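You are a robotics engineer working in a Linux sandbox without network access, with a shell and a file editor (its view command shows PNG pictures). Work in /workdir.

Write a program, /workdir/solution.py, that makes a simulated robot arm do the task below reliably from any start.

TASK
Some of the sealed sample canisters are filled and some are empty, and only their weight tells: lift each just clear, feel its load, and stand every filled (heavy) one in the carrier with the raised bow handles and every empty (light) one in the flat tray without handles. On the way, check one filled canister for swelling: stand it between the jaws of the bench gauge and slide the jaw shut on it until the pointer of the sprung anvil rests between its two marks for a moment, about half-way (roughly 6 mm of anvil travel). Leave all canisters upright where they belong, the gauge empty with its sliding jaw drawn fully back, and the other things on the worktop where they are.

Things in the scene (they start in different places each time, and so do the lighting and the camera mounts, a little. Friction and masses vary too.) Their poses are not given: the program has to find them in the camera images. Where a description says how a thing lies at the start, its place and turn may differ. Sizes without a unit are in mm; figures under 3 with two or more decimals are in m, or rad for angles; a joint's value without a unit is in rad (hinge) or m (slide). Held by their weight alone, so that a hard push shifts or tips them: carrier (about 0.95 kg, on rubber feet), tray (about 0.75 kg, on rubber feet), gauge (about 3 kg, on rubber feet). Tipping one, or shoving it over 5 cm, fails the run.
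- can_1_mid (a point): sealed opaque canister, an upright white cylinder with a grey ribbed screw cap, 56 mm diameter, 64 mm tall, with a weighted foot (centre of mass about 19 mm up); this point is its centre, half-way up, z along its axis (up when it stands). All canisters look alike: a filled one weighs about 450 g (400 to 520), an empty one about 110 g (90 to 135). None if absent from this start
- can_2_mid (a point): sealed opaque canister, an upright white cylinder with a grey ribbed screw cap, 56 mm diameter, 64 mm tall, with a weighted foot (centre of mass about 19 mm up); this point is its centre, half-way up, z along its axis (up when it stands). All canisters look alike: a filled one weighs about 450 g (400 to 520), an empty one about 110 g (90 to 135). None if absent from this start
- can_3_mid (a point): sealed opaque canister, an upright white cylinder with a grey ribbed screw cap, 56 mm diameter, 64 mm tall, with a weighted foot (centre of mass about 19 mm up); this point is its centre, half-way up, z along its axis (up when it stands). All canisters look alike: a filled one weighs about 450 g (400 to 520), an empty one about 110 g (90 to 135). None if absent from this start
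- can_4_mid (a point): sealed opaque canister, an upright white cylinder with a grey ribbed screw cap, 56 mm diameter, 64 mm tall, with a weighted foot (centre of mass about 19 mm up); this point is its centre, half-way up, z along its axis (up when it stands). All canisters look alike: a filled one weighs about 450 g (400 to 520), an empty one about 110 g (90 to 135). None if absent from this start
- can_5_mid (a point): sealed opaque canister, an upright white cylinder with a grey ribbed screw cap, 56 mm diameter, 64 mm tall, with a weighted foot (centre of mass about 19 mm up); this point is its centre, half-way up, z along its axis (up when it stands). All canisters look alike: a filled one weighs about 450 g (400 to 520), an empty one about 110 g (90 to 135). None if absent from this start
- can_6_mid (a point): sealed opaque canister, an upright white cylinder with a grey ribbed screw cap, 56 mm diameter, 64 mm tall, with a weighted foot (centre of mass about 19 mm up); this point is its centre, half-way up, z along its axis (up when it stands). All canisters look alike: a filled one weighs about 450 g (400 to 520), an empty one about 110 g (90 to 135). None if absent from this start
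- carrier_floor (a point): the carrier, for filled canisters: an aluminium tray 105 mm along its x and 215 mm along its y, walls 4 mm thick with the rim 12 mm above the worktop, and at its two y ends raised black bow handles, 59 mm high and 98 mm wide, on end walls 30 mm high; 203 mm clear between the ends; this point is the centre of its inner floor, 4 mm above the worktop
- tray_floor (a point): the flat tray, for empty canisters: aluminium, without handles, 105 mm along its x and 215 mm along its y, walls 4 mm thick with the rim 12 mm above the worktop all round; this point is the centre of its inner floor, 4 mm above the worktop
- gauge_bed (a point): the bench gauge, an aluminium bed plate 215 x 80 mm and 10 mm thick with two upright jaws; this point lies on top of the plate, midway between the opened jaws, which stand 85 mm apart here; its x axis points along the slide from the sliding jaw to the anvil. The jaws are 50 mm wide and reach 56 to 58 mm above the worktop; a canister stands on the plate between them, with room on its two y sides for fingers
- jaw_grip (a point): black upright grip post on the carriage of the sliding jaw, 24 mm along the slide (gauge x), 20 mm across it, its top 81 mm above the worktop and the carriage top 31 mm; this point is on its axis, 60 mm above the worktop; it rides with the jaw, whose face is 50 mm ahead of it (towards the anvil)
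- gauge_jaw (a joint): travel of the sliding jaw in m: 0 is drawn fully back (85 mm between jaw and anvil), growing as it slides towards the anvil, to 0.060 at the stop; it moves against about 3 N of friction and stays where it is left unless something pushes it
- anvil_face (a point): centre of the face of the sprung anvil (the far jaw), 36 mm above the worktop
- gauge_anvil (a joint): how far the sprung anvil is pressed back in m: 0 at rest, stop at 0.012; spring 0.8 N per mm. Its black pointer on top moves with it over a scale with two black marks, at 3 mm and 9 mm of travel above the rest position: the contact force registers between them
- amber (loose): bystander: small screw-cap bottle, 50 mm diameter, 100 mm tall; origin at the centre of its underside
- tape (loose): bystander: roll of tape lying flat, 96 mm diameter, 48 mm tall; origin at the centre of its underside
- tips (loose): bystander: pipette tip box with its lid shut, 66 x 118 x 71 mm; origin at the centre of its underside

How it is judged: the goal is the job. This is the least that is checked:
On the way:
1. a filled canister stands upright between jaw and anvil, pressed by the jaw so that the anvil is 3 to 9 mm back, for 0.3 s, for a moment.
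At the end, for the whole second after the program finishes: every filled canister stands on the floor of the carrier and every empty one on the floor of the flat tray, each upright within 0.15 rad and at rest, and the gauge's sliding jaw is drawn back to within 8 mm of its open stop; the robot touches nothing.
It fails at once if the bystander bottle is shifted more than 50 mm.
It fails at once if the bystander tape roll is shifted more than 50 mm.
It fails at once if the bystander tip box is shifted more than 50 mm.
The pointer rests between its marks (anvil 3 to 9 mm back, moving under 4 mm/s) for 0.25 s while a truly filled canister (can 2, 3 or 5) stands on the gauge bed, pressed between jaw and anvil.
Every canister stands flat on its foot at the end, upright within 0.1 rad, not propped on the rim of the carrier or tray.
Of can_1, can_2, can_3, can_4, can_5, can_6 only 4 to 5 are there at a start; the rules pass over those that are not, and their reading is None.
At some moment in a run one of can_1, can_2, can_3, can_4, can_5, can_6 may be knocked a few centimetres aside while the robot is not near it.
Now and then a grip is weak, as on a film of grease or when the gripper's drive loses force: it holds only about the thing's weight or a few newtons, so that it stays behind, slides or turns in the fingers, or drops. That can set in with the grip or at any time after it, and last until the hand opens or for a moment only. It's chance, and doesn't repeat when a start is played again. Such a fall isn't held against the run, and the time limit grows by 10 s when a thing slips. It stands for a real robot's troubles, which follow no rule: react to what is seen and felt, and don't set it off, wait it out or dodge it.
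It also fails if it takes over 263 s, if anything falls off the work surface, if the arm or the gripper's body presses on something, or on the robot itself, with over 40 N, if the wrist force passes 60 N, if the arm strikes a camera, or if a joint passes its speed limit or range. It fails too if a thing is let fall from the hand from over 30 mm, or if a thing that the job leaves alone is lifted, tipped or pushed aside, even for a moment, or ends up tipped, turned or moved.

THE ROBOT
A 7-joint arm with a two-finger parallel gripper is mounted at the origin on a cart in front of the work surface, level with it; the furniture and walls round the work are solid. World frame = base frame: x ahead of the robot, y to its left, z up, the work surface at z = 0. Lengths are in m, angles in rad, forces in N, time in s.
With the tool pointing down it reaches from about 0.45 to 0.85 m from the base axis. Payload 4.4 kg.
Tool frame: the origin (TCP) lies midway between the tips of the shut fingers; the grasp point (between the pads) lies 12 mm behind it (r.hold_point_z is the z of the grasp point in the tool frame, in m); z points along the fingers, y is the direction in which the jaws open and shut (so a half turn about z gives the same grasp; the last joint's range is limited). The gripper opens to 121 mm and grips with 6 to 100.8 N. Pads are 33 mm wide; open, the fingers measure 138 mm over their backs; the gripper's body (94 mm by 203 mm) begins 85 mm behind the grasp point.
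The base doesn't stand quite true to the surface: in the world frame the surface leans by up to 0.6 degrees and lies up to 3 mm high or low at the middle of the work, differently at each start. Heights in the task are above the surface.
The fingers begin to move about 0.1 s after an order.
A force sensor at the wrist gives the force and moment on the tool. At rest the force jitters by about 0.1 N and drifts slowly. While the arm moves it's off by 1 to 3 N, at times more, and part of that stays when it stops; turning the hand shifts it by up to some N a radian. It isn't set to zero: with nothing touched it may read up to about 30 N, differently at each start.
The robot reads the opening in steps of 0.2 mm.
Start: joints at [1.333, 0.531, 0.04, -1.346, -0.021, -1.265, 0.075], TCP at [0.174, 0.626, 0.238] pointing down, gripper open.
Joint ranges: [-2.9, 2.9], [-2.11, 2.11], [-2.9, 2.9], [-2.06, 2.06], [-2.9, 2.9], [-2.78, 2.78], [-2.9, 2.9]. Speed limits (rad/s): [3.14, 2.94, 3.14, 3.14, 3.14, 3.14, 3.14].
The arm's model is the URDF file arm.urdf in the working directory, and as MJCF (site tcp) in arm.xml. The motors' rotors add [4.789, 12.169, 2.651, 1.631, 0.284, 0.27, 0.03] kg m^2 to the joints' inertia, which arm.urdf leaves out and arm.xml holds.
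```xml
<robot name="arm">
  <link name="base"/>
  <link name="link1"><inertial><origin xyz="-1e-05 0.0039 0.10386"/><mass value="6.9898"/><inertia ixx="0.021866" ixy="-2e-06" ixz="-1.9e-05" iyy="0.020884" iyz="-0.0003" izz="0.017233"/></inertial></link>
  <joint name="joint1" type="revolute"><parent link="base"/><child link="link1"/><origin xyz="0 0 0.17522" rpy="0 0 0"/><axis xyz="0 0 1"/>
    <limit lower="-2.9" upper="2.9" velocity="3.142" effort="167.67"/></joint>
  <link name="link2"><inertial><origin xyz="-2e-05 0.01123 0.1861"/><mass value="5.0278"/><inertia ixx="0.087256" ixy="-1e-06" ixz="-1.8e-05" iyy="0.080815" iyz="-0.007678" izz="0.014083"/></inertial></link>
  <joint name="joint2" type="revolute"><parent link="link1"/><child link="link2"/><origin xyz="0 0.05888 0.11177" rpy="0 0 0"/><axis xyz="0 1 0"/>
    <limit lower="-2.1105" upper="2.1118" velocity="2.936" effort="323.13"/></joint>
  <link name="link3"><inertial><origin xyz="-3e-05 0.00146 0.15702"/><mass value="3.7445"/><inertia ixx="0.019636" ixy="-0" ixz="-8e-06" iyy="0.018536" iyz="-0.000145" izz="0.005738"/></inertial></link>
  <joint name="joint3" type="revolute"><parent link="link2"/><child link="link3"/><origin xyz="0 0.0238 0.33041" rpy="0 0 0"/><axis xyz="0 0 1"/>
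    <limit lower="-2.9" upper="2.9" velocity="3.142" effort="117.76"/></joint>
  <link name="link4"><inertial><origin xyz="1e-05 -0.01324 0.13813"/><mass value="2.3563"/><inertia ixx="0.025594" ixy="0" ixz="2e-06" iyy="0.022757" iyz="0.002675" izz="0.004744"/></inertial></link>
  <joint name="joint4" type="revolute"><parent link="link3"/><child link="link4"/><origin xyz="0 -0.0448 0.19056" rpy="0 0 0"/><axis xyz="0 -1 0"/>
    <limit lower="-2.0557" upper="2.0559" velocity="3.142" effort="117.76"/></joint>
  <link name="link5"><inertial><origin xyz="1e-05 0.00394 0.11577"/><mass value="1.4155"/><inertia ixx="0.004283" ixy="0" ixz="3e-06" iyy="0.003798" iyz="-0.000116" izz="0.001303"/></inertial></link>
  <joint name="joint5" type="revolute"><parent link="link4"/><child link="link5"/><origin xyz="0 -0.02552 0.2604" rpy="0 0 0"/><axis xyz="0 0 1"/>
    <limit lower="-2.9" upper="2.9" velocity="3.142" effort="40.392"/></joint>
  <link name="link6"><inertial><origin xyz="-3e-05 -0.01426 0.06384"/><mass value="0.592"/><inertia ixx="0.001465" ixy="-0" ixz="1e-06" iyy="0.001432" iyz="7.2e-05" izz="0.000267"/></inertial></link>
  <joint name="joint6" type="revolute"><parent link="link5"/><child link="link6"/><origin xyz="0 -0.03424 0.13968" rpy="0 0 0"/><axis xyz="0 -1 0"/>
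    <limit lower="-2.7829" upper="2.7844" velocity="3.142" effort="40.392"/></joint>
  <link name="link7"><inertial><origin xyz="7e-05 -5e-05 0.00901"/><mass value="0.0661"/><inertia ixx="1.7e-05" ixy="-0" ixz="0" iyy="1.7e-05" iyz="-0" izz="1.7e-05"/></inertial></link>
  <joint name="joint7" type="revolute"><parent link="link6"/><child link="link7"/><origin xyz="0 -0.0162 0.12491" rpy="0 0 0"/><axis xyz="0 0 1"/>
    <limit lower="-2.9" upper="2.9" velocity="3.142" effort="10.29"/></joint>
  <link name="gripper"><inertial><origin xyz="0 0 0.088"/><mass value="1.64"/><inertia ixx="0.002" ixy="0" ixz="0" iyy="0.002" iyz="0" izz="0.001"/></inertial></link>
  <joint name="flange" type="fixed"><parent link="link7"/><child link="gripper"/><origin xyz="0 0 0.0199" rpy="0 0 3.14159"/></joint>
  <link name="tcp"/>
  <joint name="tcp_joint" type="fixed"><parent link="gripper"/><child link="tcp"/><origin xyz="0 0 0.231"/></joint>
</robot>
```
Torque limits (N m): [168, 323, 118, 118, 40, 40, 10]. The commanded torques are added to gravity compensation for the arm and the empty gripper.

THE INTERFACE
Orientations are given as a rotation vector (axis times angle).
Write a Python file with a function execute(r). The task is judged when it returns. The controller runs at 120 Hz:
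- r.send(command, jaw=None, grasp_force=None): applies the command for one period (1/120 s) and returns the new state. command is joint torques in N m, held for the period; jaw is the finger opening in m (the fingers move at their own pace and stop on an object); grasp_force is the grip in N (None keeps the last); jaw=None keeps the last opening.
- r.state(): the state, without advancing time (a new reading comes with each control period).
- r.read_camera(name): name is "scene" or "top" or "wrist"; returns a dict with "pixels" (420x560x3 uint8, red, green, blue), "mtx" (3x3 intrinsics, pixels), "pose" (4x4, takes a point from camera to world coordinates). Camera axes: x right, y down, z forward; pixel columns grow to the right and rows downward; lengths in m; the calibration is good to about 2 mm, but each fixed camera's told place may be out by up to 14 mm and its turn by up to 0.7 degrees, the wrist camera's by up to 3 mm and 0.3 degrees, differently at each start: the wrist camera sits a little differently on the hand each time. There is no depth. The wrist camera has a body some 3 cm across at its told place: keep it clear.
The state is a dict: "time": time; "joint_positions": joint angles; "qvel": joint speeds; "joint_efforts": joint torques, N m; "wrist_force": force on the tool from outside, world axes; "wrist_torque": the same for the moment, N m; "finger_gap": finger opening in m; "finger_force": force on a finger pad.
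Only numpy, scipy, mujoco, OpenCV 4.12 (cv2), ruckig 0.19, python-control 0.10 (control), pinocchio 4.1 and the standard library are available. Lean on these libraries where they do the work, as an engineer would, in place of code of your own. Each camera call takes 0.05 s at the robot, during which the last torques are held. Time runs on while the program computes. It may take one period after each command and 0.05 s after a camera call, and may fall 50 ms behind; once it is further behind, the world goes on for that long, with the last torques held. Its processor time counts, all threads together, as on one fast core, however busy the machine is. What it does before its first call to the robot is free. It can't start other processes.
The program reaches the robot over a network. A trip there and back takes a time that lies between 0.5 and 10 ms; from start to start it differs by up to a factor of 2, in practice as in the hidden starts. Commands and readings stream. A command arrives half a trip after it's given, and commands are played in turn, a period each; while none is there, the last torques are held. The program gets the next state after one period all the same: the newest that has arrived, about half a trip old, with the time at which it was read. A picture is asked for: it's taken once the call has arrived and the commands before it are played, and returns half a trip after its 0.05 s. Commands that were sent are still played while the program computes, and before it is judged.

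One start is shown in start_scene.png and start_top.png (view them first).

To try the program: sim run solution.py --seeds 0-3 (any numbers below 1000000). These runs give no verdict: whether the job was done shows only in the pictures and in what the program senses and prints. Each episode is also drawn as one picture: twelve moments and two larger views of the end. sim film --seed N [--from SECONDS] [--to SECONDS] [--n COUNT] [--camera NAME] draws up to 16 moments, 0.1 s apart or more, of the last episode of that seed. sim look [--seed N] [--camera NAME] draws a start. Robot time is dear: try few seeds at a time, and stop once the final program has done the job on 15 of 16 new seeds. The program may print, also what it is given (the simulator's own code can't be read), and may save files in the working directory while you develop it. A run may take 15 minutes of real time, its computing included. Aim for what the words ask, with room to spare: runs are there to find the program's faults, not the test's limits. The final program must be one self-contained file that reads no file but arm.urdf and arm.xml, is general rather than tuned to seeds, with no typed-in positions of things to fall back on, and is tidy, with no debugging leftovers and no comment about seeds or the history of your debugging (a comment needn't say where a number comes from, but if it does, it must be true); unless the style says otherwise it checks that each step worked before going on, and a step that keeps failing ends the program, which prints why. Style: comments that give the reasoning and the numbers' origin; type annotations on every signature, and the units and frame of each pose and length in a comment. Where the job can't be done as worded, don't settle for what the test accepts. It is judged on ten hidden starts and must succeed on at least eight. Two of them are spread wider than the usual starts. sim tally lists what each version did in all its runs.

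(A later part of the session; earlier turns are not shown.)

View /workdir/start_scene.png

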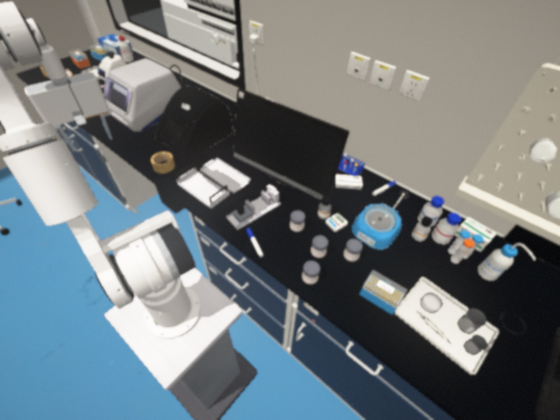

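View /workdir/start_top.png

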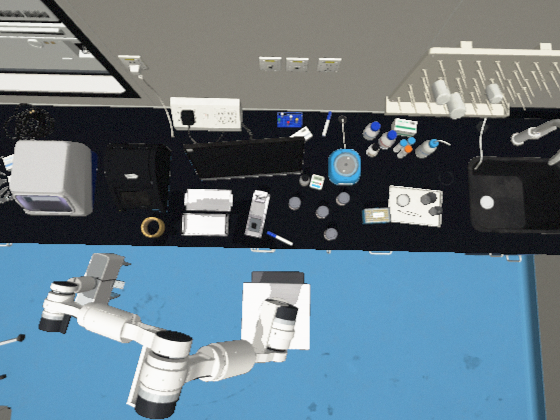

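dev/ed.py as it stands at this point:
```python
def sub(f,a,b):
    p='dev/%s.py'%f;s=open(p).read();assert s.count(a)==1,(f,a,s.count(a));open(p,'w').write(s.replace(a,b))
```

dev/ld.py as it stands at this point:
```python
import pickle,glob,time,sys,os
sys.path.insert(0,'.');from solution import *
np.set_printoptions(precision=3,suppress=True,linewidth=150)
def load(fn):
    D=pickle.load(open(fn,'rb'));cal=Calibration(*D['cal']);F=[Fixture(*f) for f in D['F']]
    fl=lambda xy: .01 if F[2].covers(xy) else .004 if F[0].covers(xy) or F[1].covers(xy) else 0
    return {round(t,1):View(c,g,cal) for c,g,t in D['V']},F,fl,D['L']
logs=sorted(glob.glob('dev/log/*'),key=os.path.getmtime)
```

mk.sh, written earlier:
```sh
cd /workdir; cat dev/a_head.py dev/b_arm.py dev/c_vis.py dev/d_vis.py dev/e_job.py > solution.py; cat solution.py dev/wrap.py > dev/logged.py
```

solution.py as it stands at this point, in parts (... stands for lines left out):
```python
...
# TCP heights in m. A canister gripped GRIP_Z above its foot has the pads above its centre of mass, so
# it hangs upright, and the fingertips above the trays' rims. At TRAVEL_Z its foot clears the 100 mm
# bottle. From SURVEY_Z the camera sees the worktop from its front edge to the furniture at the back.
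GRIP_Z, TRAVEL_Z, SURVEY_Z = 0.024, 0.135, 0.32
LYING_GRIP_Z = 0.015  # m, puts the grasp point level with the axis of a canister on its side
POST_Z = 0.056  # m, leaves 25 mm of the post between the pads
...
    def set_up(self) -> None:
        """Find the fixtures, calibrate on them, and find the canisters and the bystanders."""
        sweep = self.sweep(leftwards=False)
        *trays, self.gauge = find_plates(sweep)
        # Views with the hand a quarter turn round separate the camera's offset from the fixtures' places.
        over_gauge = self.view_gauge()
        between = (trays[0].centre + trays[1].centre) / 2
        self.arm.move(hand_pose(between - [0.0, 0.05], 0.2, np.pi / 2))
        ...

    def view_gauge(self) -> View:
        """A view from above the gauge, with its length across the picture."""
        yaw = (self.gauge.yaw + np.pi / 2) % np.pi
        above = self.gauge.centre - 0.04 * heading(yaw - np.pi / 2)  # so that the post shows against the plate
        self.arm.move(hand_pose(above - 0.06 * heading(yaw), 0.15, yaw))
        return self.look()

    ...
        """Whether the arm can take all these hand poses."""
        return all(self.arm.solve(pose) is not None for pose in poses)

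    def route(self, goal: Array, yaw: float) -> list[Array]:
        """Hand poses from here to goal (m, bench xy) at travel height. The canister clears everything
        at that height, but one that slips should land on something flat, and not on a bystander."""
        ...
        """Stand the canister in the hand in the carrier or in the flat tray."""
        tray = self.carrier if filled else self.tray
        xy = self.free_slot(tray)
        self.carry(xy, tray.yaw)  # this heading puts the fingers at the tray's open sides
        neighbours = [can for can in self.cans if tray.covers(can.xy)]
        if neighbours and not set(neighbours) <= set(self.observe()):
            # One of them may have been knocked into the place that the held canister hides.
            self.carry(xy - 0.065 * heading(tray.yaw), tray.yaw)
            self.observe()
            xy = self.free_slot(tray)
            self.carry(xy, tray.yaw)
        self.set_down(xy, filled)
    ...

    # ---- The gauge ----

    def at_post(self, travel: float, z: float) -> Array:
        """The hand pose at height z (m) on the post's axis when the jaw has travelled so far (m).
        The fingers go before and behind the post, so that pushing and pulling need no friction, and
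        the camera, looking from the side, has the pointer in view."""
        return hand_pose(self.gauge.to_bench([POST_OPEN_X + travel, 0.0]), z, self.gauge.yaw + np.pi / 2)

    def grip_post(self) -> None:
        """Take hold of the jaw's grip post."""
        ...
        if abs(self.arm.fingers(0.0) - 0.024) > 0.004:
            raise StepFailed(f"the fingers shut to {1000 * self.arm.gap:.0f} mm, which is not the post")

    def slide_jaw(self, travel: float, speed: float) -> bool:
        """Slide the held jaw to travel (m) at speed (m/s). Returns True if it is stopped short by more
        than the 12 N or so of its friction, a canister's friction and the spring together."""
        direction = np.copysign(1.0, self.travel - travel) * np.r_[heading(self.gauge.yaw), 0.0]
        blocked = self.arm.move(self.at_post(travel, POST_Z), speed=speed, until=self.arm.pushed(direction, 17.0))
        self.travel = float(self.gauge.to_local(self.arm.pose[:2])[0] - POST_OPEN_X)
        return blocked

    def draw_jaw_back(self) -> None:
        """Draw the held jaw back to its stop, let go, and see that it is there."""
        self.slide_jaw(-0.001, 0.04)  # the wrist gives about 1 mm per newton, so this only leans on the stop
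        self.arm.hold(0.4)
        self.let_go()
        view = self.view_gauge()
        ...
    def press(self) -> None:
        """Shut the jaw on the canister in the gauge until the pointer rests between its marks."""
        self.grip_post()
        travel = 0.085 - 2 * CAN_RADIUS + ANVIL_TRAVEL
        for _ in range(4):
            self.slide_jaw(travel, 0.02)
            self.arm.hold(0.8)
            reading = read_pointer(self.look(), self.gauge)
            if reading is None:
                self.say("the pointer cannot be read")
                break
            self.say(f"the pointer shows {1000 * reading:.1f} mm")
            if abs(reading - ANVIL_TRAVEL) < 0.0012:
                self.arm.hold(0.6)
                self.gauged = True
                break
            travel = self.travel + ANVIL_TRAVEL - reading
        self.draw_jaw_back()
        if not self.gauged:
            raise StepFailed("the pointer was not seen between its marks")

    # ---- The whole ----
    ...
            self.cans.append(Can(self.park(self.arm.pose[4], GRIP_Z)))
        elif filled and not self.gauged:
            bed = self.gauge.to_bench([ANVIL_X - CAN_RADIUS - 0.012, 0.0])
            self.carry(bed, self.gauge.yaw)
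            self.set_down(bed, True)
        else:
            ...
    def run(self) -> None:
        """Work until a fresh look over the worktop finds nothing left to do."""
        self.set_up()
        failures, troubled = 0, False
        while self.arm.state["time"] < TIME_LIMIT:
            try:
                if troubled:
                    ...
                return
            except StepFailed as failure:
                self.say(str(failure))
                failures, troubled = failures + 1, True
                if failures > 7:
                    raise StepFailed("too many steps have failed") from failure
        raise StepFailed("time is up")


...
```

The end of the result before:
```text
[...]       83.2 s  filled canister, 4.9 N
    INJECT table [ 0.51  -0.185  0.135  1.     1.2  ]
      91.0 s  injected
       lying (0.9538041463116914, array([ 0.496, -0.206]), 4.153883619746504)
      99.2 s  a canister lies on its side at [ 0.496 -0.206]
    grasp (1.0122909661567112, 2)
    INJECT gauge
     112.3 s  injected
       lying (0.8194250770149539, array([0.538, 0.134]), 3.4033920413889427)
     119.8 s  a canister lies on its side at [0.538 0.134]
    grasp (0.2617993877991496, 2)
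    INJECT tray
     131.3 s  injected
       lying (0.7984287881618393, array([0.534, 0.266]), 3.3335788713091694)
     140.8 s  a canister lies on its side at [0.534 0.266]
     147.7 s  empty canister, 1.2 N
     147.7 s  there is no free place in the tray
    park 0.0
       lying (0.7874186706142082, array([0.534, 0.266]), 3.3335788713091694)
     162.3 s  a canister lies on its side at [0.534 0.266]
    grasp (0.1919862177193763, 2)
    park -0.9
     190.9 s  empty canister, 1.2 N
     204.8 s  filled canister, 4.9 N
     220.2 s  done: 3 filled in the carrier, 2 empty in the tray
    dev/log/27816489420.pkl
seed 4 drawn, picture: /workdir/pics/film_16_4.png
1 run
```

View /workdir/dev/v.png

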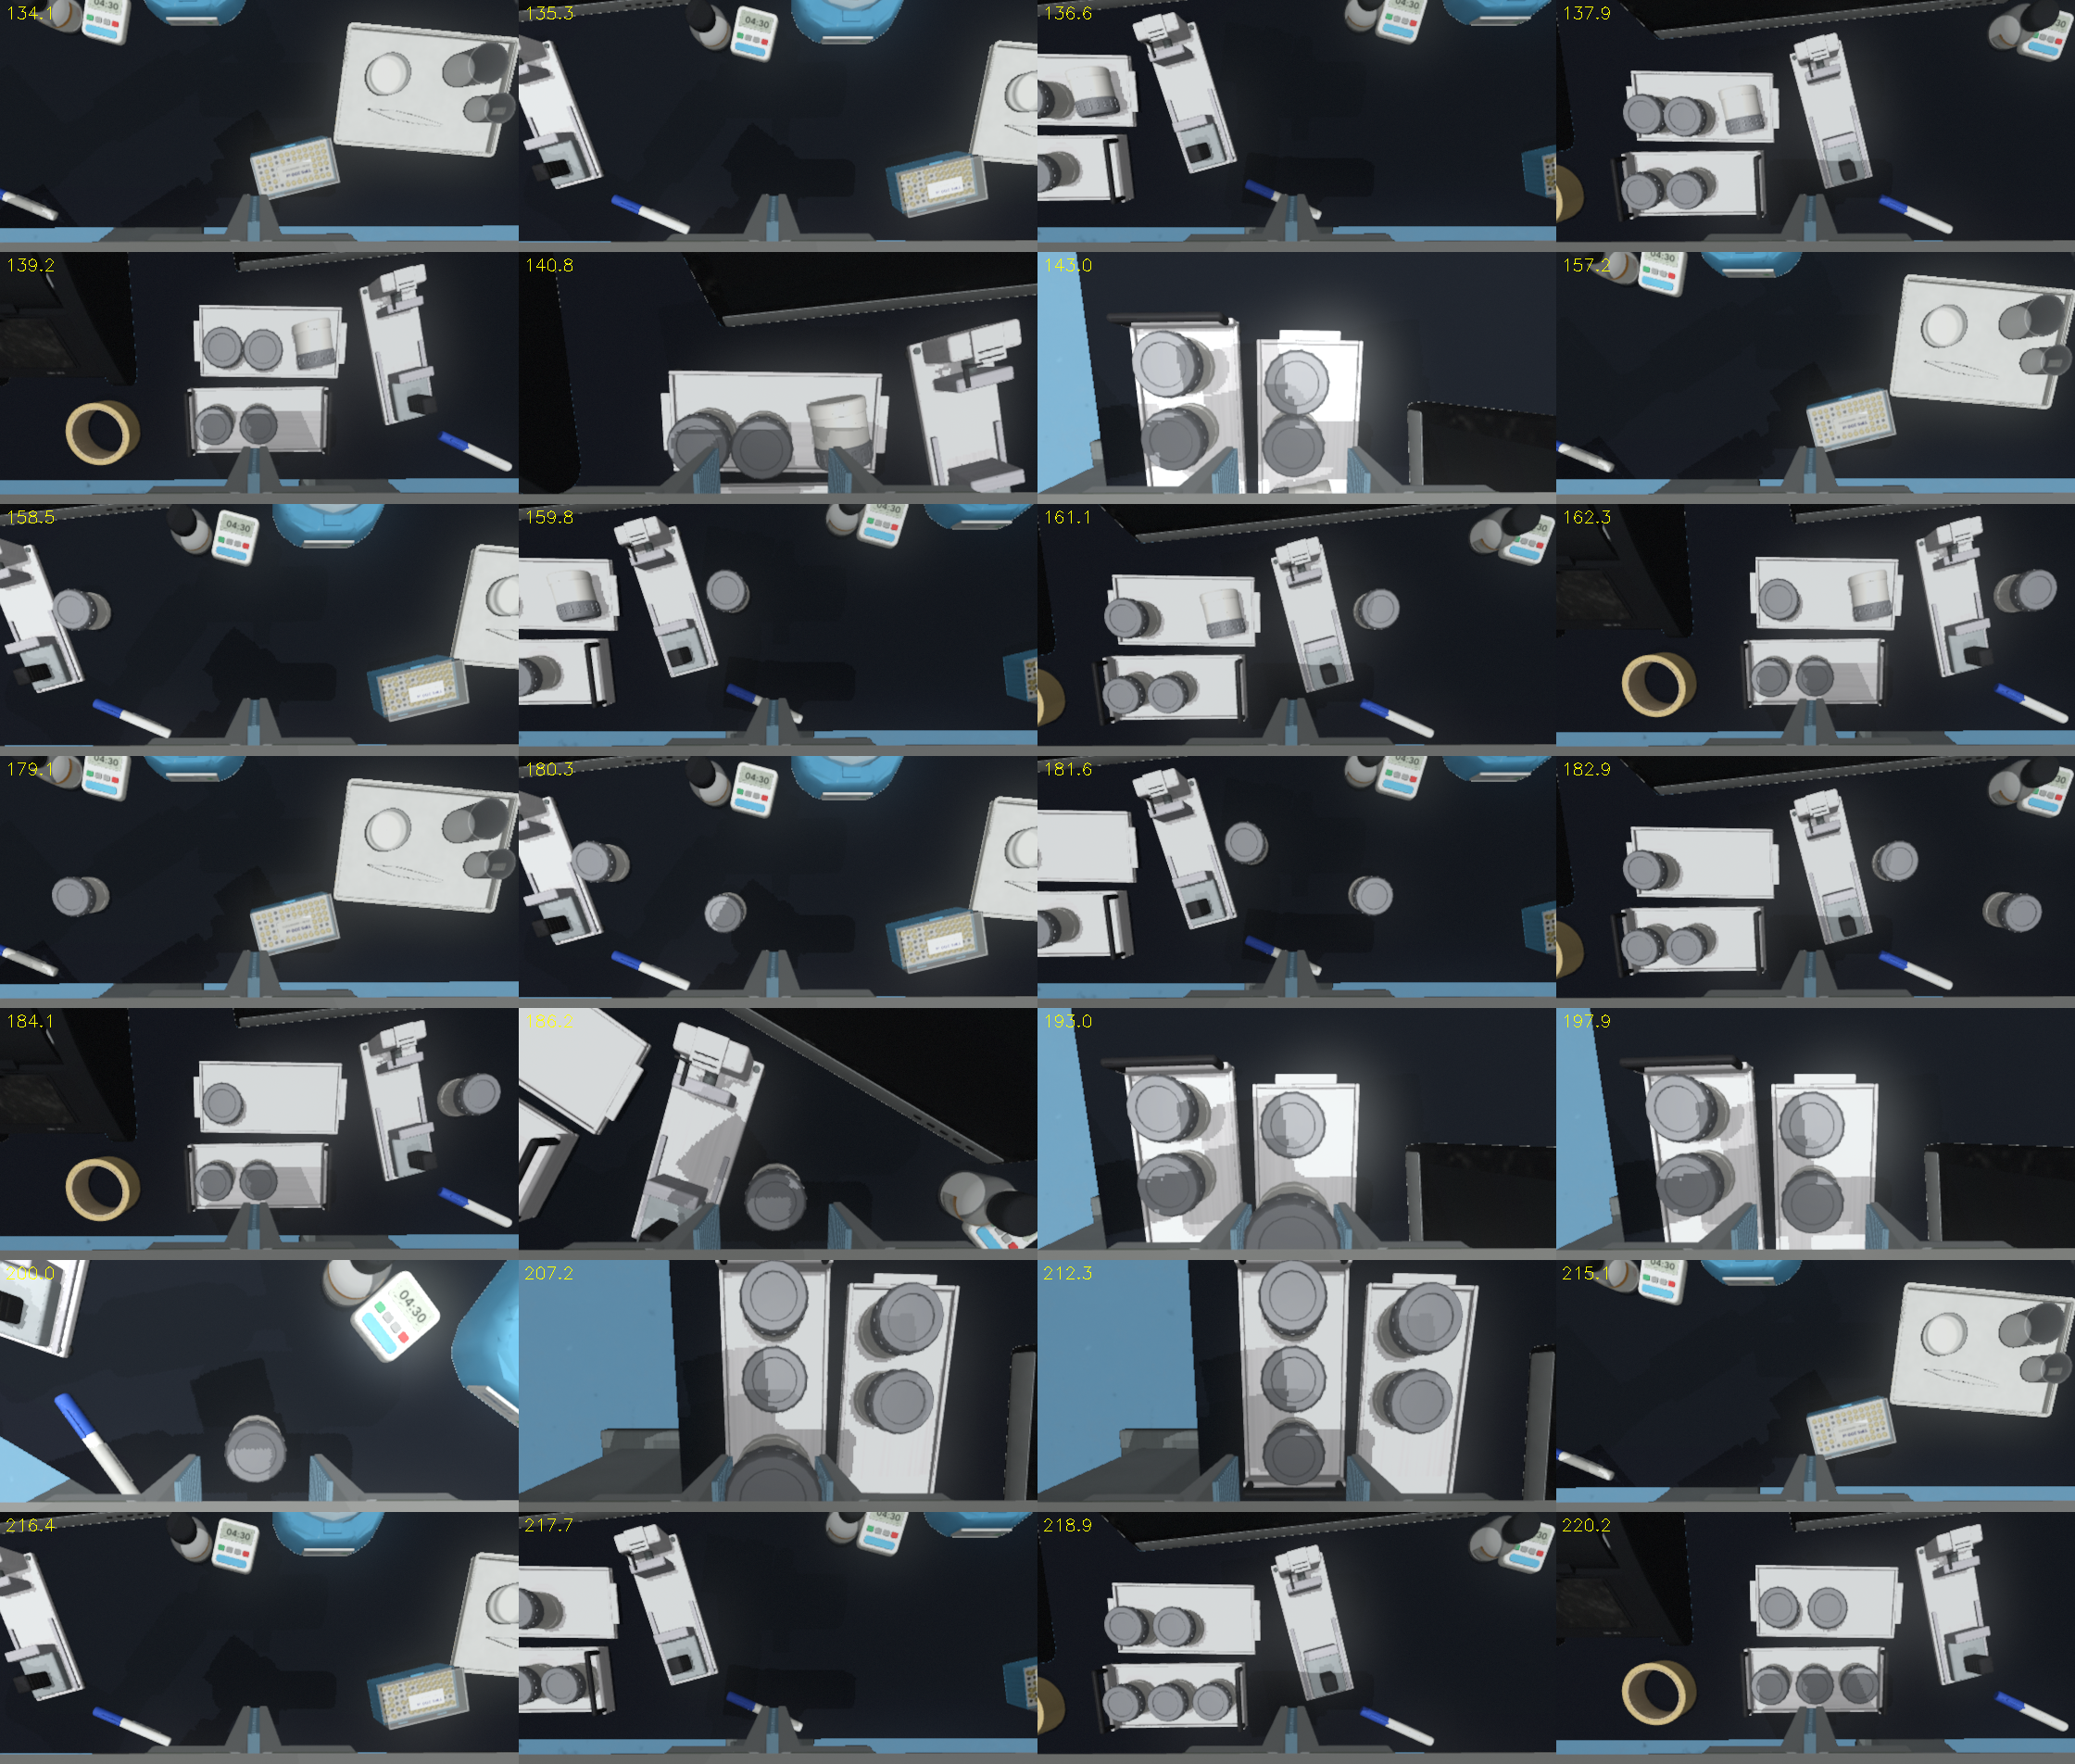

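```bash
cd /workdir; python - <<'E'
import sys;sys.path.insert(0,'dev')
from ed import sub
sub('e_job','SURVEY_Z = 0.024,','SURVEY_Z = 0.027,')
sub('e_job','''        yaw = (self.gauge.yaw + np.pi / 2) % np.pi
        above = self.gauge.centre - 0.04 * heading(yaw - np.pi / 2)  # so that the post shows against the plate
''','''        yaw = self.post_yaw()
        above = self.gauge.to_bench([-0.04, 0.0])  # so that the post shows against the plate
''')
sub('e_job','''        *trays, self.gauge = find_plates(sweep)
''','''        *trays, self.gauge = find_plates(sweep)
        self.gauge.yaw = (self.gauge.yaw + np.pi / 2) % np.pi - np.pi / 2  # the post's place decides below
''')
sub('e_job','''    def route(''','''    def either_way(self, xy: Array, z: float, yaw: float) -> float:
        """yaw (rad), or the same grasp half a turn round if the wrist cannot take it between travel
        height and z at xy (m, bench)."""
        for turn in (yaw, yaw - np.pi, yaw + np.pi):
            if self.reachable(hand_pose(xy, z, turn), hand_pose(xy, TRAVEL_Z, turn)):
                return turn
        raise StepFailed(f"the place {np.round(xy, 3)} is out of reach")

    def route(''')
sub('e_job','''    def at_post(self, travel: float, z: float) -> Array:
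        """The hand pose at height z (m) on the post's axis when the jaw has travelled so far (m).
        The fingers go before and behind the post, so that pushing and pulling need no friction, and
        the camera, looking from the side, has the pointer in view."""
        return hand_pose(self.gauge.to_bench([POST_OPEN_X + travel, 0.0]), z, self.gauge.yaw + np.pi / 2)
''','''    def post_yaw(self) -> float:
        """The heading (rad) that puts the fingers before and behind the grip post, so that pushing and
        pulling need no friction, and if possible the camera on the pointer's side."""
        return self.either_way(self.gauge.to_bench([POST_OPEN_X - 0.005, 0.0]), POST_Z, self.gauge.yaw + np.pi / 2)

    def at_post(self, travel: float, z: float) -> Array:
        """The hand pose at height z (m) on the post's axis when the jaw has travelled so far (m)."""
        return hand_pose(self.gauge.to_bench([POST_OPEN_X + travel, 0.0]), z, self.post_yaw())
''')
sub('e_job','''        self.travel = float(self.gauge.to_local(self.arm.pose[:2])[0] - POST_OPEN_X)
        return blocked
''','''        self.arm.hold(0.1 if blocked else 0.7)  # the integrator needs this long to take up the force
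        self.travel = float(self.gauge.to_local(self.arm.measured_tcp()[:2])[0] - POST_OPEN_X)
        if blocked:
            raise StepFailed(f"the jaw is blocked at {1000 * self.travel:.0f} mm")
''')
sub('e_job','''speed: float) -> bool:
        """Slide the held jaw to travel (m) at speed (m/s). Returns True if it is stopped short by more
        than the 12 N or so of its friction, a canister's friction and the spring together."""
        direction = np.copysign(1.0, self.travel - travel) * np.r_[heading(self.gauge.yaw), 0.0]
        blocked = self.arm.move(self.at_post(travel, POST_Z), speed=speed, until=self.arm.pushed(direction, 17.0))
''','''speed: float) -> None:
        """Slide the held jaw to travel (m) at speed (m/s). Its friction, a canister's and the spring
        come to about 10 N, and going from pushing to pulling changes the force by 13 N."""
        direction = np.copysign(1.0, self.travel - travel) * np.r_[heading(self.gauge.yaw), 0.0]
        blocked = self.arm.move(self.at_post(travel, POST_Z), speed=speed, until=self.arm.pushed(direction, 20.0))
''')
sub('e_job','''only leans on the stop
        self.arm.hold(0.4)
''','''only leans on the stop
''')
sub('e_job','''        travel = 0.085 - 2 * CAN_RADIUS + ANVIL_TRAVEL
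''','''        slack = 0.085 - 2 * CAN_RADIUS  # m of jaw travel before the anvil begins to move
        travel = slack + ANVIL_TRAVEL
''')
sub('e_job','''            self.arm.hold(0.8)
            reading = read_pointer(self.look(), self.gauge)
            if reading is None:
                self.say("the pointer cannot be read")
                break
            self.say(f"the pointer shows {1000 * reading:.1f} mm")
''','''            reading = read_pointer(self.look(), self.gauge)
            if reading is None:
                reading = self.travel - slack
                self.say(f"the pointer cannot be read; the hand's travel makes it {1000 * reading:.1f} mm")
            else:
                self.say(f"the pointer shows {1000 * reading:.1f} mm")
''')
sub('e_job','self.arm.hold(0.6)\n                self.gauged','self.arm.hold(0.8)  # the moment of rest\n                self.gauged')
sub('e_job','"the pointer was not seen between its marks"','"the pointer did not come to rest half-way between its marks"')
sub('e_job','self.carry(bed, self.gauge.yaw)','self.carry(bed, self.either_way(bed, GRIP_Z, self.gauge.yaw))')
sub('e_job','''        self.carry(xy, tray.yaw)  # this heading puts the fingers at the tray's open sides
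''','''        yaw = self.either_way(xy, TRAY_FLOOR + GRIP_Z, tray.yaw)  # the fingers at the tray's open sides
        self.carry(xy, yaw)
''')
sub('e_job','self.carry(xy - 0.065 * heading(tray.yaw), tray.yaw)','self.carry(xy - 0.065 * heading(yaw), yaw)')
sub('e_job','            self.carry(xy, tray.yaw)','            self.carry(xy, yaw)')
sub('e_job','''        failures, troubled = 0, False
''','''        failures: list[str] = []
        troubled = False
''')
sub('e_job','''                failures, troubled = failures + 1, True
                if failures > 7:
                    raise StepFailed("too many steps have failed") from failure
''','''                failures.append(str(failure))
                troubled = True
                if failures.count(str(failure)) > 3 or len(failures) > 9:
                    raise
''')
E
sh dev/mk.sh; cat > dev/t8.py <<'E'
from ld import *
class R:
    def state(s): return dict(time=0,joint_positions=np.array([1.333, 0.531, 0.04, -1.346, -0.021, -1.265, 0.075]),finger_gap=.12,wrist_force=np.zeros(3),qvel=np.zeros(7))
j=Job(R())
for c in [(.49,0),(.5,-.08),(.53,.15),(.56,0)]:
  o=[]
  for y in (-.8,-.5,0,.4,.6,.8,1.0):
    j.gauge=Fixture(np.array(c),y,PLATE_SIZE)
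    try: w=j.post_yaw(); o.append((round(w-y,1),j.reachable(hand_pose(j.gauge.to_bench([-.04,0])-.06*heading(w),.15,w),j.at_post(.045,POST_Z))))
    except StepFailed: o.append('X')
  print(c,o)
E
python dev/t8.py; awk 'length>120' solution.py; sed -n '/^# The job/,$p' solution.py | head -330
```

```text
(0.49, 0) [(1.6, True), (1.6, True), (1.6, True), (1.6, True), (1.6, True), (1.6, True), (1.6, True)]
(0.5, -0.08) [(1.6, True), (1.6, True), (1.6, True), (1.6, True), (1.6, True), (1.6, True), (1.6, True)]
(0.53, 0.15) [(1.6, True), (1.6, True), (1.6, True), (1.6, True), (1.6, True), (1.6, True), (1.6, True)]
(0.56, 0) [(1.6, True), (1.6, True), (1.6, True), (1.6, True), (1.6, True), (1.6, True), (1.6, True)]
# The job
# ------------------------------------------------------------------------------------------------

# TCP heights in m. A canister gripped GRIP_Z above its foot has the pads above its centre of mass, so
# it hangs upright, and the fingertips above the trays' rims. At TRAVEL_Z its foot clears the 100 mm
# bottle. From SURVEY_Z the camera sees the worktop from its front edge to the furniture at the back.
GRIP_Z, TRAVEL_Z, SURVEY_Z = 0.027, 0.135, 0.32
LYING_GRIP_Z = 0.015  # m, puts the grasp point level with the axis of a canister on its side
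POST_Z = 0.056  # m, leaves 25 mm of the post between the pads
CAN_OPENING = 0.074  # m, 9 mm to spare on each side of a canister
POST_OPENING = 0.040  # m, 8 mm to each side of the post; the front finger stays clear of the jaw
FILLED_WEIGHT = 2.6  # N, midway between the heaviest empty (1.3 N) and the lightest filled (3.9 N)
ANVIL_TRAVEL = 0.006  # m, midway between the marks
# Three places along a tray, in m from its centre: about 9 mm between canisters and to the ends.
SLOTS = (0.065, 0.0, -0.065)
BACK_LINE = 0.645  # m, bench x behind which the monitor rises to the height of the gripper's body
NEAREST = 0.42  # m from the base axis, the least reach at which the joints have room to spare
# rad. With its centre of mass 19 mm up, a canister falls back on its foot from a tilt of up to
# atan(28 / 19) = 56 degrees. Turning a lying one by this much leaves it tilted by 38.
RIGHTING_PITCH = 0.9
LYING_SCORE = 0.6  # of 1: above the 0.5 that the trays' corners and shadows score
JAW_BACK = 0.005  # m, travel up to which the jaw counts as drawn back: 8 mm less the reading's error
TIME_LIMIT = 263.0  # s


@dataclass(eq=False)
class Can:
    """What is known of a canister."""

    xy: Array  # m, bench
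    filled: Optional[bool] = None  # known only while it stands where the robot set it down
    axis: Optional[float] = None  # rad, heading from foot to cap if it lies on its side

    @property
    def radius(self) -> float:
        """The radius (m) of a circle round it, seen from above."""
        return CAN_RADIUS if self.axis is None else float(np.hypot(CAN_RADIUS, CAN_HEIGHT / 2))


def box_gap(local: Array, x: tuple[float, float], half_width: float) -> Array:
    """Distance (m) of places in some frame from a box that spans x and +-half_width in that frame."""
    return np.hypot(np.maximum(np.maximum(x[0] - local[..., 0], local[..., 0] - x[1]), 0.0),
                    np.maximum(np.abs(local[..., 1]) - half_width, 0.0))


class Job:
    """What the robot knows of the worktop, and the steps of the task."""

    carrier: Fixture
    tray: Fixture
    gauge: Fixture
    clutter: Array  # m, for each map cell the distance to the nearest bystander

    def __init__(self, robot: Any) -> None:
        self.arm = Arm(robot)
        self.calibration = Calibration(np.eye(4), np.eye(4))
        self.cans: list[Can] = []  # all but the one in the hand
        self.holding = False  # whether a canister was gripped and has not been let go
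        self.count = 4  # canisters in all: the least there can be, or the most seen at once
        self.travel = 0.0  # m, of the gauge's jaw
        self.gauged = False

    def say(self, message: str) -> None:
        """Print a line of the run's log."""
        print(f"{self.arm.state['time']:6.1f} s  {message}")

    # ---- Knowing where things are ----

    def look(self) -> View:
        """A wrist picture from where the hand is."""
        return View(self.arm.picture(), self.arm.gap, self.calibration)

    def sweep(self, leftwards: bool) -> list[View]:
        """Five overlapping views that cover the worktop within reach."""
        self.arm.jaw = 0.0  # shut fingers hide the least
        views = []
        stations = np.c_[[0.43, 0.455, 0.43, 0.455, 0.43], np.linspace(0.35, -0.41, 5)]  # m, bench xy
        for xy in stations[::-1 if leftwards else 1]:
            self.arm.move(hand_pose(xy, SURVEY_Z, 0.0))
            views.append(self.look())
        return views

    def floor(self, xy: Array) -> float:
        """The height (m) of what a canister at xy (m, bench) stands on."""
        if self.gauge.covers(xy):
            return PLATE_SIZE[2]
        return TRAY_FLOOR if self.carrier.covers(xy) or self.tray.covers(xy) else 0.0

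    def set_up(self) -> None:
        """Find the fixtures, calibrate on them, and find the canisters and the bystanders."""
        sweep = self.sweep(leftwards=False)
        *trays, self.gauge = find_plates(sweep)
        self.gauge.yaw = (self.gauge.yaw + np.pi / 2) % np.pi - np.pi / 2  # the post's place decides below
        # Views with the hand a quarter turn round separate the camera's offset from the fixtures' places.
        over_gauge = self.view_gauge()
        between = (trays[0].centre + trays[1].centre) / 2
        self.arm.move(hand_pose(between - [0.0, 0.05], 0.2, np.pi / 2))
        misfit = fit_fixtures([*sweep, over_gauge, self.look()], [*trays, self.gauge], calibrate=True)
        if misfit > 0.8:
            raise StepFailed(f"the fixtures' outlines fit badly ({misfit:.1f} pixels)")
        self.arm.bench = self.calibration.bench
        darkness = [handle_darkness(sweep, tray) for tray in trays]
        if not abs(darkness[0] - darkness[1]) > 0.25:
            raise StepFailed("the carrier cannot be told from the tray")
        self.tray, self.carrier = (trays[i] for i in np.argsort(darkness))
        reverse = Fixture(self.gauge.centre, self.gauge.yaw - np.copysign(np.pi, self.gauge.yaw), PLATE_SIZE)
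        self.gauge = min(self.gauge, reverse, key=lambda gauge: find_post(over_gauge, gauge)[1])
        self.read_jaw(over_gauge)
        self.take_stock(sweep)
        self.map_bystanders(sweep)
        self.say(f"{len(self.cans)} canisters; the jaw stands at {1000 * self.travel:.0f} mm")

    def note(self, caps: Sequence[Array]) -> list[Can]:
        """Enter the canisters seen at caps (m, bench xy), and return them. One that is not within
        5 mm of a known place counts as new, so whatever was knocked or dropped is weighed again; it
        replaces an unseen one nearby."""
        seen, new = [], []
        for xy in caps:
            known = [can for can in self.cans if can.axis is None and np.linalg.norm(can.xy - xy) < 0.005]
            if known:
                known[0].xy = xy
                seen.append(known[0])
            else:
                new.append(Can(xy))
        for can in new:
            unseen = [old for old in self.cans if old not in seen and np.linalg.norm(old.xy - can.xy) < 0.11]
            if unseen:
                self.cans.remove(min(unseen, key=lambda old: np.linalg.norm(old.xy - can.xy)))
        self.cans += new
        return seen + new

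    def observe(self) -> list[Can]:
        """Look from where the hand is, and return the canisters seen."""
        return self.note(find_caps(self.look(), self.floor))

    def take_stock(self, views: Sequence[View]) -> None:
        """Rebuild the list of upright canisters from a sweep."""
        sightings = [(np.linalg.norm(xy - view.pose()[:2, 3]), xy)
                     for view in views for xy in find_caps(view, self.floor)]
        caps: list[Array] = []
        for _, xy in sorted(sightings, key=lambda sighting: sighting[0]):  # the steepest view first
            if all(np.linalg.norm(xy - other) > 0.04 for other in caps):
                caps.append(xy)
        self.cans = self.note(caps)
        self.count = min(5, max(self.count, len(self.cans)))

    def find_toppled(self, views: Sequence[View]) -> None:
        """Search a sweep for one canister on its side, wherever something bright is not accounted for."""
        places = grid(MAP_ORIGIN, MAP_CELL, MAP_SHAPE, 0.0)[::2, ::2, :2]
        bright = cv2.blur(brightness_map(views, 0.04), (15, 15))[::2, ::2] > 0.7
        places = places[bright & (self.clearance(places) > 0.018) & (places[..., 0] > 0.33)]
        centres = np.c_[places, [self.floor(xy) + CAN_RADIUS for xy in places]]
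        score, xy, axis = find_lying(views, centres, np.radians(np.arange(0, 360, 15)))
        if score > LYING_SCORE:
            self.say(f"a canister lies on its side at {np.round(xy, 3)}")
            self.cans.append(Can(xy, axis=axis))

    def map_bystanders(self, views: Sequence[View]) -> None:
        """Map whatever a sweep shows on the worktop besides the fixtures and the canisters."""
        rim = heading(np.linspace(0, 2 * np.pi, 24)).T
        cans = [np.array([(*xy, z) for xy in can.xy + (can.radius + 0.003) * rim for z in (0.0, 0.07)])
                for can in self.cans]
        busy = np.maximum(*(brightness_map(views, z, cans) for z in (0.02, 0.06))) > 0.55
        places = grid(MAP_ORIGIN, MAP_CELL, MAP_SHAPE, 0.0)[..., :2]
        for fixture in (self.carrier, self.tray, self.gauge):
            busy &= ~fixture.covers(places, 0.02)
        busy &= places[..., 0] > 0.355  # nearer than that, the floor shows past the worktop's edge
        # Opening drops specks; closing fills the hole that the bottle's black cap leaves.
        busy = cv2.morphologyEx(busy.astype(np.uint8), cv2.MORPH_OPEN, np.ones((3, 3)))
        busy = cv2.morphologyEx(busy, cv2.MORPH_CLOSE, cv2.getStructuringElement(cv2.MORPH_ELLIPSE, (17, 17)))
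        self.clutter = MAP_CELL * cv2.distanceTransform(1 - busy, cv2.DIST_L2, 5)

    def view_gauge(self) -> View:
        """A view from above the gauge, with its length across the picture."""
        yaw = self.post_yaw()
        above = self.gauge.to_bench([-0.04, 0.0])  # so that the post shows against the plate
        self.arm.move(hand_pose(above - 0.06 * heading(yaw), 0.15, yaw))
        return self.look()

    def read_jaw(self, view: View) -> None:
        """Take the jaw's travel from a view of the gauge."""
        self.travel, level = find_post(view, self.gauge)
        if level > 0.62:
            raise StepFailed("the jaw's grip post is not to be seen")

    # ---- Choosing ----

    def bystander_gap(self, xy: Array) -> Array:
        """Distance (m) of places (m, bench) from the nearest bystander."""
        cells = np.clip(np.int32(np.round((xy - MAP_ORIGIN) / MAP_CELL)), 0, np.array(MAP_SHAPE) - 1)
        return self.clutter[cells[..., 0], cells[..., 1]]

    def clearance(self, xy: Array, but: Optional[Can] = None) -> Array:
        """Distance (m) of places (m, bench) from all that stands as high as the fingertips: bystanders,
        the canisters but one, the gauge's carriage and anvil, and the carrier's ends."""
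        post = POST_OPEN_X + self.travel
        on_gauge = self.gauge.to_local(xy)
        gaps = [self.bystander_gap(xy),
                box_gap(on_gauge, (post - 0.02, post + 0.05), 0.025),
                box_gap(on_gauge, (ANVIL_X, 0.108), 0.028),
                box_gap(np.abs(self.carrier.to_local(xy)), (0.099, 0.108), 0.053)]
        gaps += [np.linalg.norm(xy - can.xy, axis=-1) - can.radius for can in self.cans if can is not but]
        return np.min(gaps, axis=0)

    def grasp_merit(self, can: Can, yaw: float, width: float) -> float:
        """The room (m, 22 mm being plenty) that the open fingers have round a canister of that width
        (m) at heading yaw (rad), less a charge for bringing the gripper's body near the monitor."""
        fingers = [(x, side * (width / 2 + y)) for side in (-1, 1)
                   for x in np.linspace(-0.0165, 0.0165, 5) for y in (0.002, 0.02)]
        body = [(x, y) for x in (-0.047, 0.047) for y in (-0.102, 0.102)]
        room = min(self.clearance(can.xy + turned(fingers, yaw), can).min(), 0.022)
        return room - 0.3 * max((can.xy + turned(body, yaw))[:, 0].max() - BACK_LINE, 0.0)

    def grasp_angles(self, can: Can) -> tuple[float, float]:
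        """The best yaw and pitch (rad) for gripping an upright canister; other things equal, near
        the heading that it will be set down with. The hand leans only to reach one too near the base."""
        usual = self.gauge.yaw if self.gauge.covers(can.xy) else np.pi / 2 if self.floor(can.xy) else 0.6
        yaws = sorted(usual + np.radians(np.arange(-130, 60, 5)),
                      key=lambda yaw: 0.003 * abs(yaw - usual) - self.grasp_merit(can, yaw, 2 * CAN_RADIUS))
        for pitch in (0.0, -0.2):
            for yaw in yaws:
                if self.reachable(*(hand_pose(can.xy, z, yaw, pitch) for z in (GRIP_Z, TRAVEL_Z))):
                    return float(yaw), pitch
        raise StepFailed(f"the canister at {np.round(can.xy, 3)} is out of reach")

    def lying_grasp(self, can: Can) -> tuple[float, int]:
        """The best yaw (rad) for gripping a lying canister, and the quarter turns from its axis to that
        yaw. Odd turns grip it by its ends, which will do to move it, but not to stand it up."""
        options = [(self.grasp_merit(can, can.axis + turns * np.pi / 2, CAN_HEIGHT if turns % 2 else 2 * CAN_RADIUS)
                    - 0.008 * (turns % 2) - 0.001 * abs(can.axis + turns * np.pi / 2),
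                    can.axis + turns * np.pi / 2, turns) for turns in range(-6, 3)]
        for _, yaw, turns in sorted(options, reverse=True):
            if abs(yaw) < 2.4 and self.reachable(*(hand_pose(can.xy, z, yaw) for z in (LYING_GRIP_Z, TRAVEL_Z))):
                return yaw, turns % 4
        raise StepFailed(f"the canister at {np.round(can.xy, 3)} is out of reach")

    def free_slot(self, tray: Fixture) -> Array:
        """A free place (m, bench xy) in a tray. The far end is filled first, so that no canister is
        carried over another; across the tray the place yields to the monitor and to the arm's reach."""
        for along in SLOTS:
            places = tray.to_bench(np.c_[np.full(13, along), np.linspace(-0.012, 0.012, 13)])
            strain = (np.maximum(places[:, 0] + 0.105 - BACK_LINE + 0.02, 0.0)
                      + np.maximum(NEAREST - np.linalg.norm(places, axis=1), 0.0)
                      + 0.1 * np.abs(np.linspace(-0.012, 0.012, 13)))
            xy = places[strain.argmin()]
            if all(np.linalg.norm(xy - can.xy) > CAN_RADIUS + can.radius + 0.004 for can in self.cans):
                return xy
        for can in self.cans:  # one that is off its place is in the way, and has to be set down again
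            if tray.covers(can.xy) and np.abs(tray.to_local(can.xy)[0] - SLOTS).min() > 0.004:
                can.filled = None
        raise StepFailed("there is no free place in the tray")

    def open_ground(self, pitch: float) -> Optional[Array]:
        """A hand pose at travel height over bare worktop, preferably near, where there is room to set
        a canister down with the hand pitched by pitch (rad). None if there is no such place."""
        places = grid((0.42, -0.5), 0.015, (12, 64), 0.0)[..., :2].reshape(-1, 2)
        good = (self.clearance(places) > 0.045) & (np.linalg.norm(places, axis=1) > NEAREST + 0.02)
        for fixture in (self.carrier, self.tray, self.gauge):
            good &= ~fixture.covers(places, 0.05)
        places = places[good]
        # What is low enough to hit things: the fingers and, when the hand leans far over, the ground
        # on which the canister rocks upright and the first 0.16 m under the gripper's body.
        low = [(x, y) for x in (-0.02, 0.0, 0.02) for y in (-0.05, 0.05)]
        if abs(pitch) > 0.5:
            low += [(-np.sign(pitch) * x, y) for x in np.linspace(0.06, 0.16, 6) for y in np.linspace(-0.1, 0.1, 11)]
        options = []
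        for yaw in np.arange(-2.8, 2.0, 0.2):
            under = places[:, None] + turned(low, yaw)
            room = self.clearance(under).min(axis=1)
            wrist = places - 0.38 * np.sin(pitch) * heading(yaw)  # it is 0.38 m behind the TCP
            merit = (np.minimum(room, 0.035) - 0.003 * abs(yaw - self.arm.pose[3])
                     - 0.03 * np.linalg.norm(places - self.arm.pose[:2], axis=1))
            fits = ((room > 0.008) & (under[..., 0].max(axis=1) < BACK_LINE) & (wrist[:, 0] < BACK_LINE - 0.08)
                    & (wrist[:, 1] < 0.45) & (np.linalg.norm(wrist, axis=1) > NEAREST + 0.02))
            options += [(value, xy, yaw) for value, xy in zip(merit[fits], places[fits])]
        for _, xy, yaw in sorted(options, key=lambda option: -option[0])[:100]:
            if self.reachable(*(hand_pose(xy, z, yaw, pitch) for z in (GRIP_Z, TRAVEL_Z)),
                              hand_pose(xy, TRAVEL_Z, yaw, self.arm.pose[4])):
                return hand_pose(xy, TRAVEL_Z, yaw, pitch)
        return None

    def reachable(self, *poses: Array) -> bool:
        """Whether the arm can take all these hand poses."""
        return all(self.arm.solve(pose) is not None for pose in poses)

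    def either_way(self, xy: Array, z: float, yaw: float) -> float:
        """yaw (rad), or the same grasp half a turn round if the wrist cannot take it between travel
        height and z at xy (m, bench)."""
        for turn in (yaw, yaw - np.pi, yaw + np.pi):
            if self.reachable(hand_pose(xy, z, turn), hand_pose(xy, TRAVEL_Z, turn)):
                return turn
        raise StepFailed(f"the place {np.round(xy, 3)} is out of reach")

    def route(self, goal: Array, yaw: float) -> list[Array]:
        """Hand poses from here to goal (m, bench xy) at travel height. The canister clears everything
        at that height, but one that slips should land on something flat, and not on a bystander."""
        start, pitch = self.arm.pose[:2], self.arm.pose[4]
        if np.linalg.norm(goal - start) < 0.15:
            return [hand_pose(goal, TRAVEL_Z, yaw, pitch)]
        shares = np.linspace(0, 1, 4)
        aside = np.linspace(-0.1, 0.1, 9)
        nodes = np.array([start + np.outer(shares, goal - start) + np.outer([0, a, b, 0], [1, 0])
                          for a in aside for b in aside])
        paths = CubicSpline(shares, nodes, axis=1, bc_type="natural")(np.linspace(0, 1, 40))
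        middles = (paths[:, 1:] + paths[:, :-1]) / 2
        x = middles[..., 0]
        hazard = (np.clip(1 - self.clearance(middles) / 0.06, 0, 1) * 3
                  + np.clip(1 - self.bystander_gap(middles) / 0.07, 0, 1) * 10
                  + np.maximum(0.43 - x, 0) * 100 + np.maximum(x - 0.56, 0) * 200)  # front edge, monitor
        best = nodes[np.sum((1 + hazard) * np.linalg.norm(np.diff(paths, axis=1), axis=2), axis=1).argmin()]
        yaws = self.arm.pose[3] + shares * (yaw - self.arm.pose[3])
        return [hand_pose(xy, TRAVEL_Z, turn, pitch) for xy, turn in zip(best[1:], yaws[1:])]

    # ---- Handling canisters ----

    def dropped(self) -> bool:
        """Whether the fingers have shut past the thickness of a canister."""
        return self.arm.gap < 2 * CAN_RADIUS - 0.008

    def lower_open_hand(self, z: float) -> None:
        """Bring the open fingers down to z (m), stopping if they meet anything."""
        if self.arm.to_height(z, 0.1, self.arm.pushed([0, 0, 1], 8.0)):
            raise StepFailed("the fingers met something on the way down")

    def take(self, can: Can) -> Optional[bool]:
        """Grip an upright canister, weigh it and raise it to travel height. Returns whether it is
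        filled, or None, with the hand empty, if it has moved since it was last seen."""
        arm = self.arm
        angles = self.grasp_angles(can)
        arm.jaw = CAN_OPENING
```

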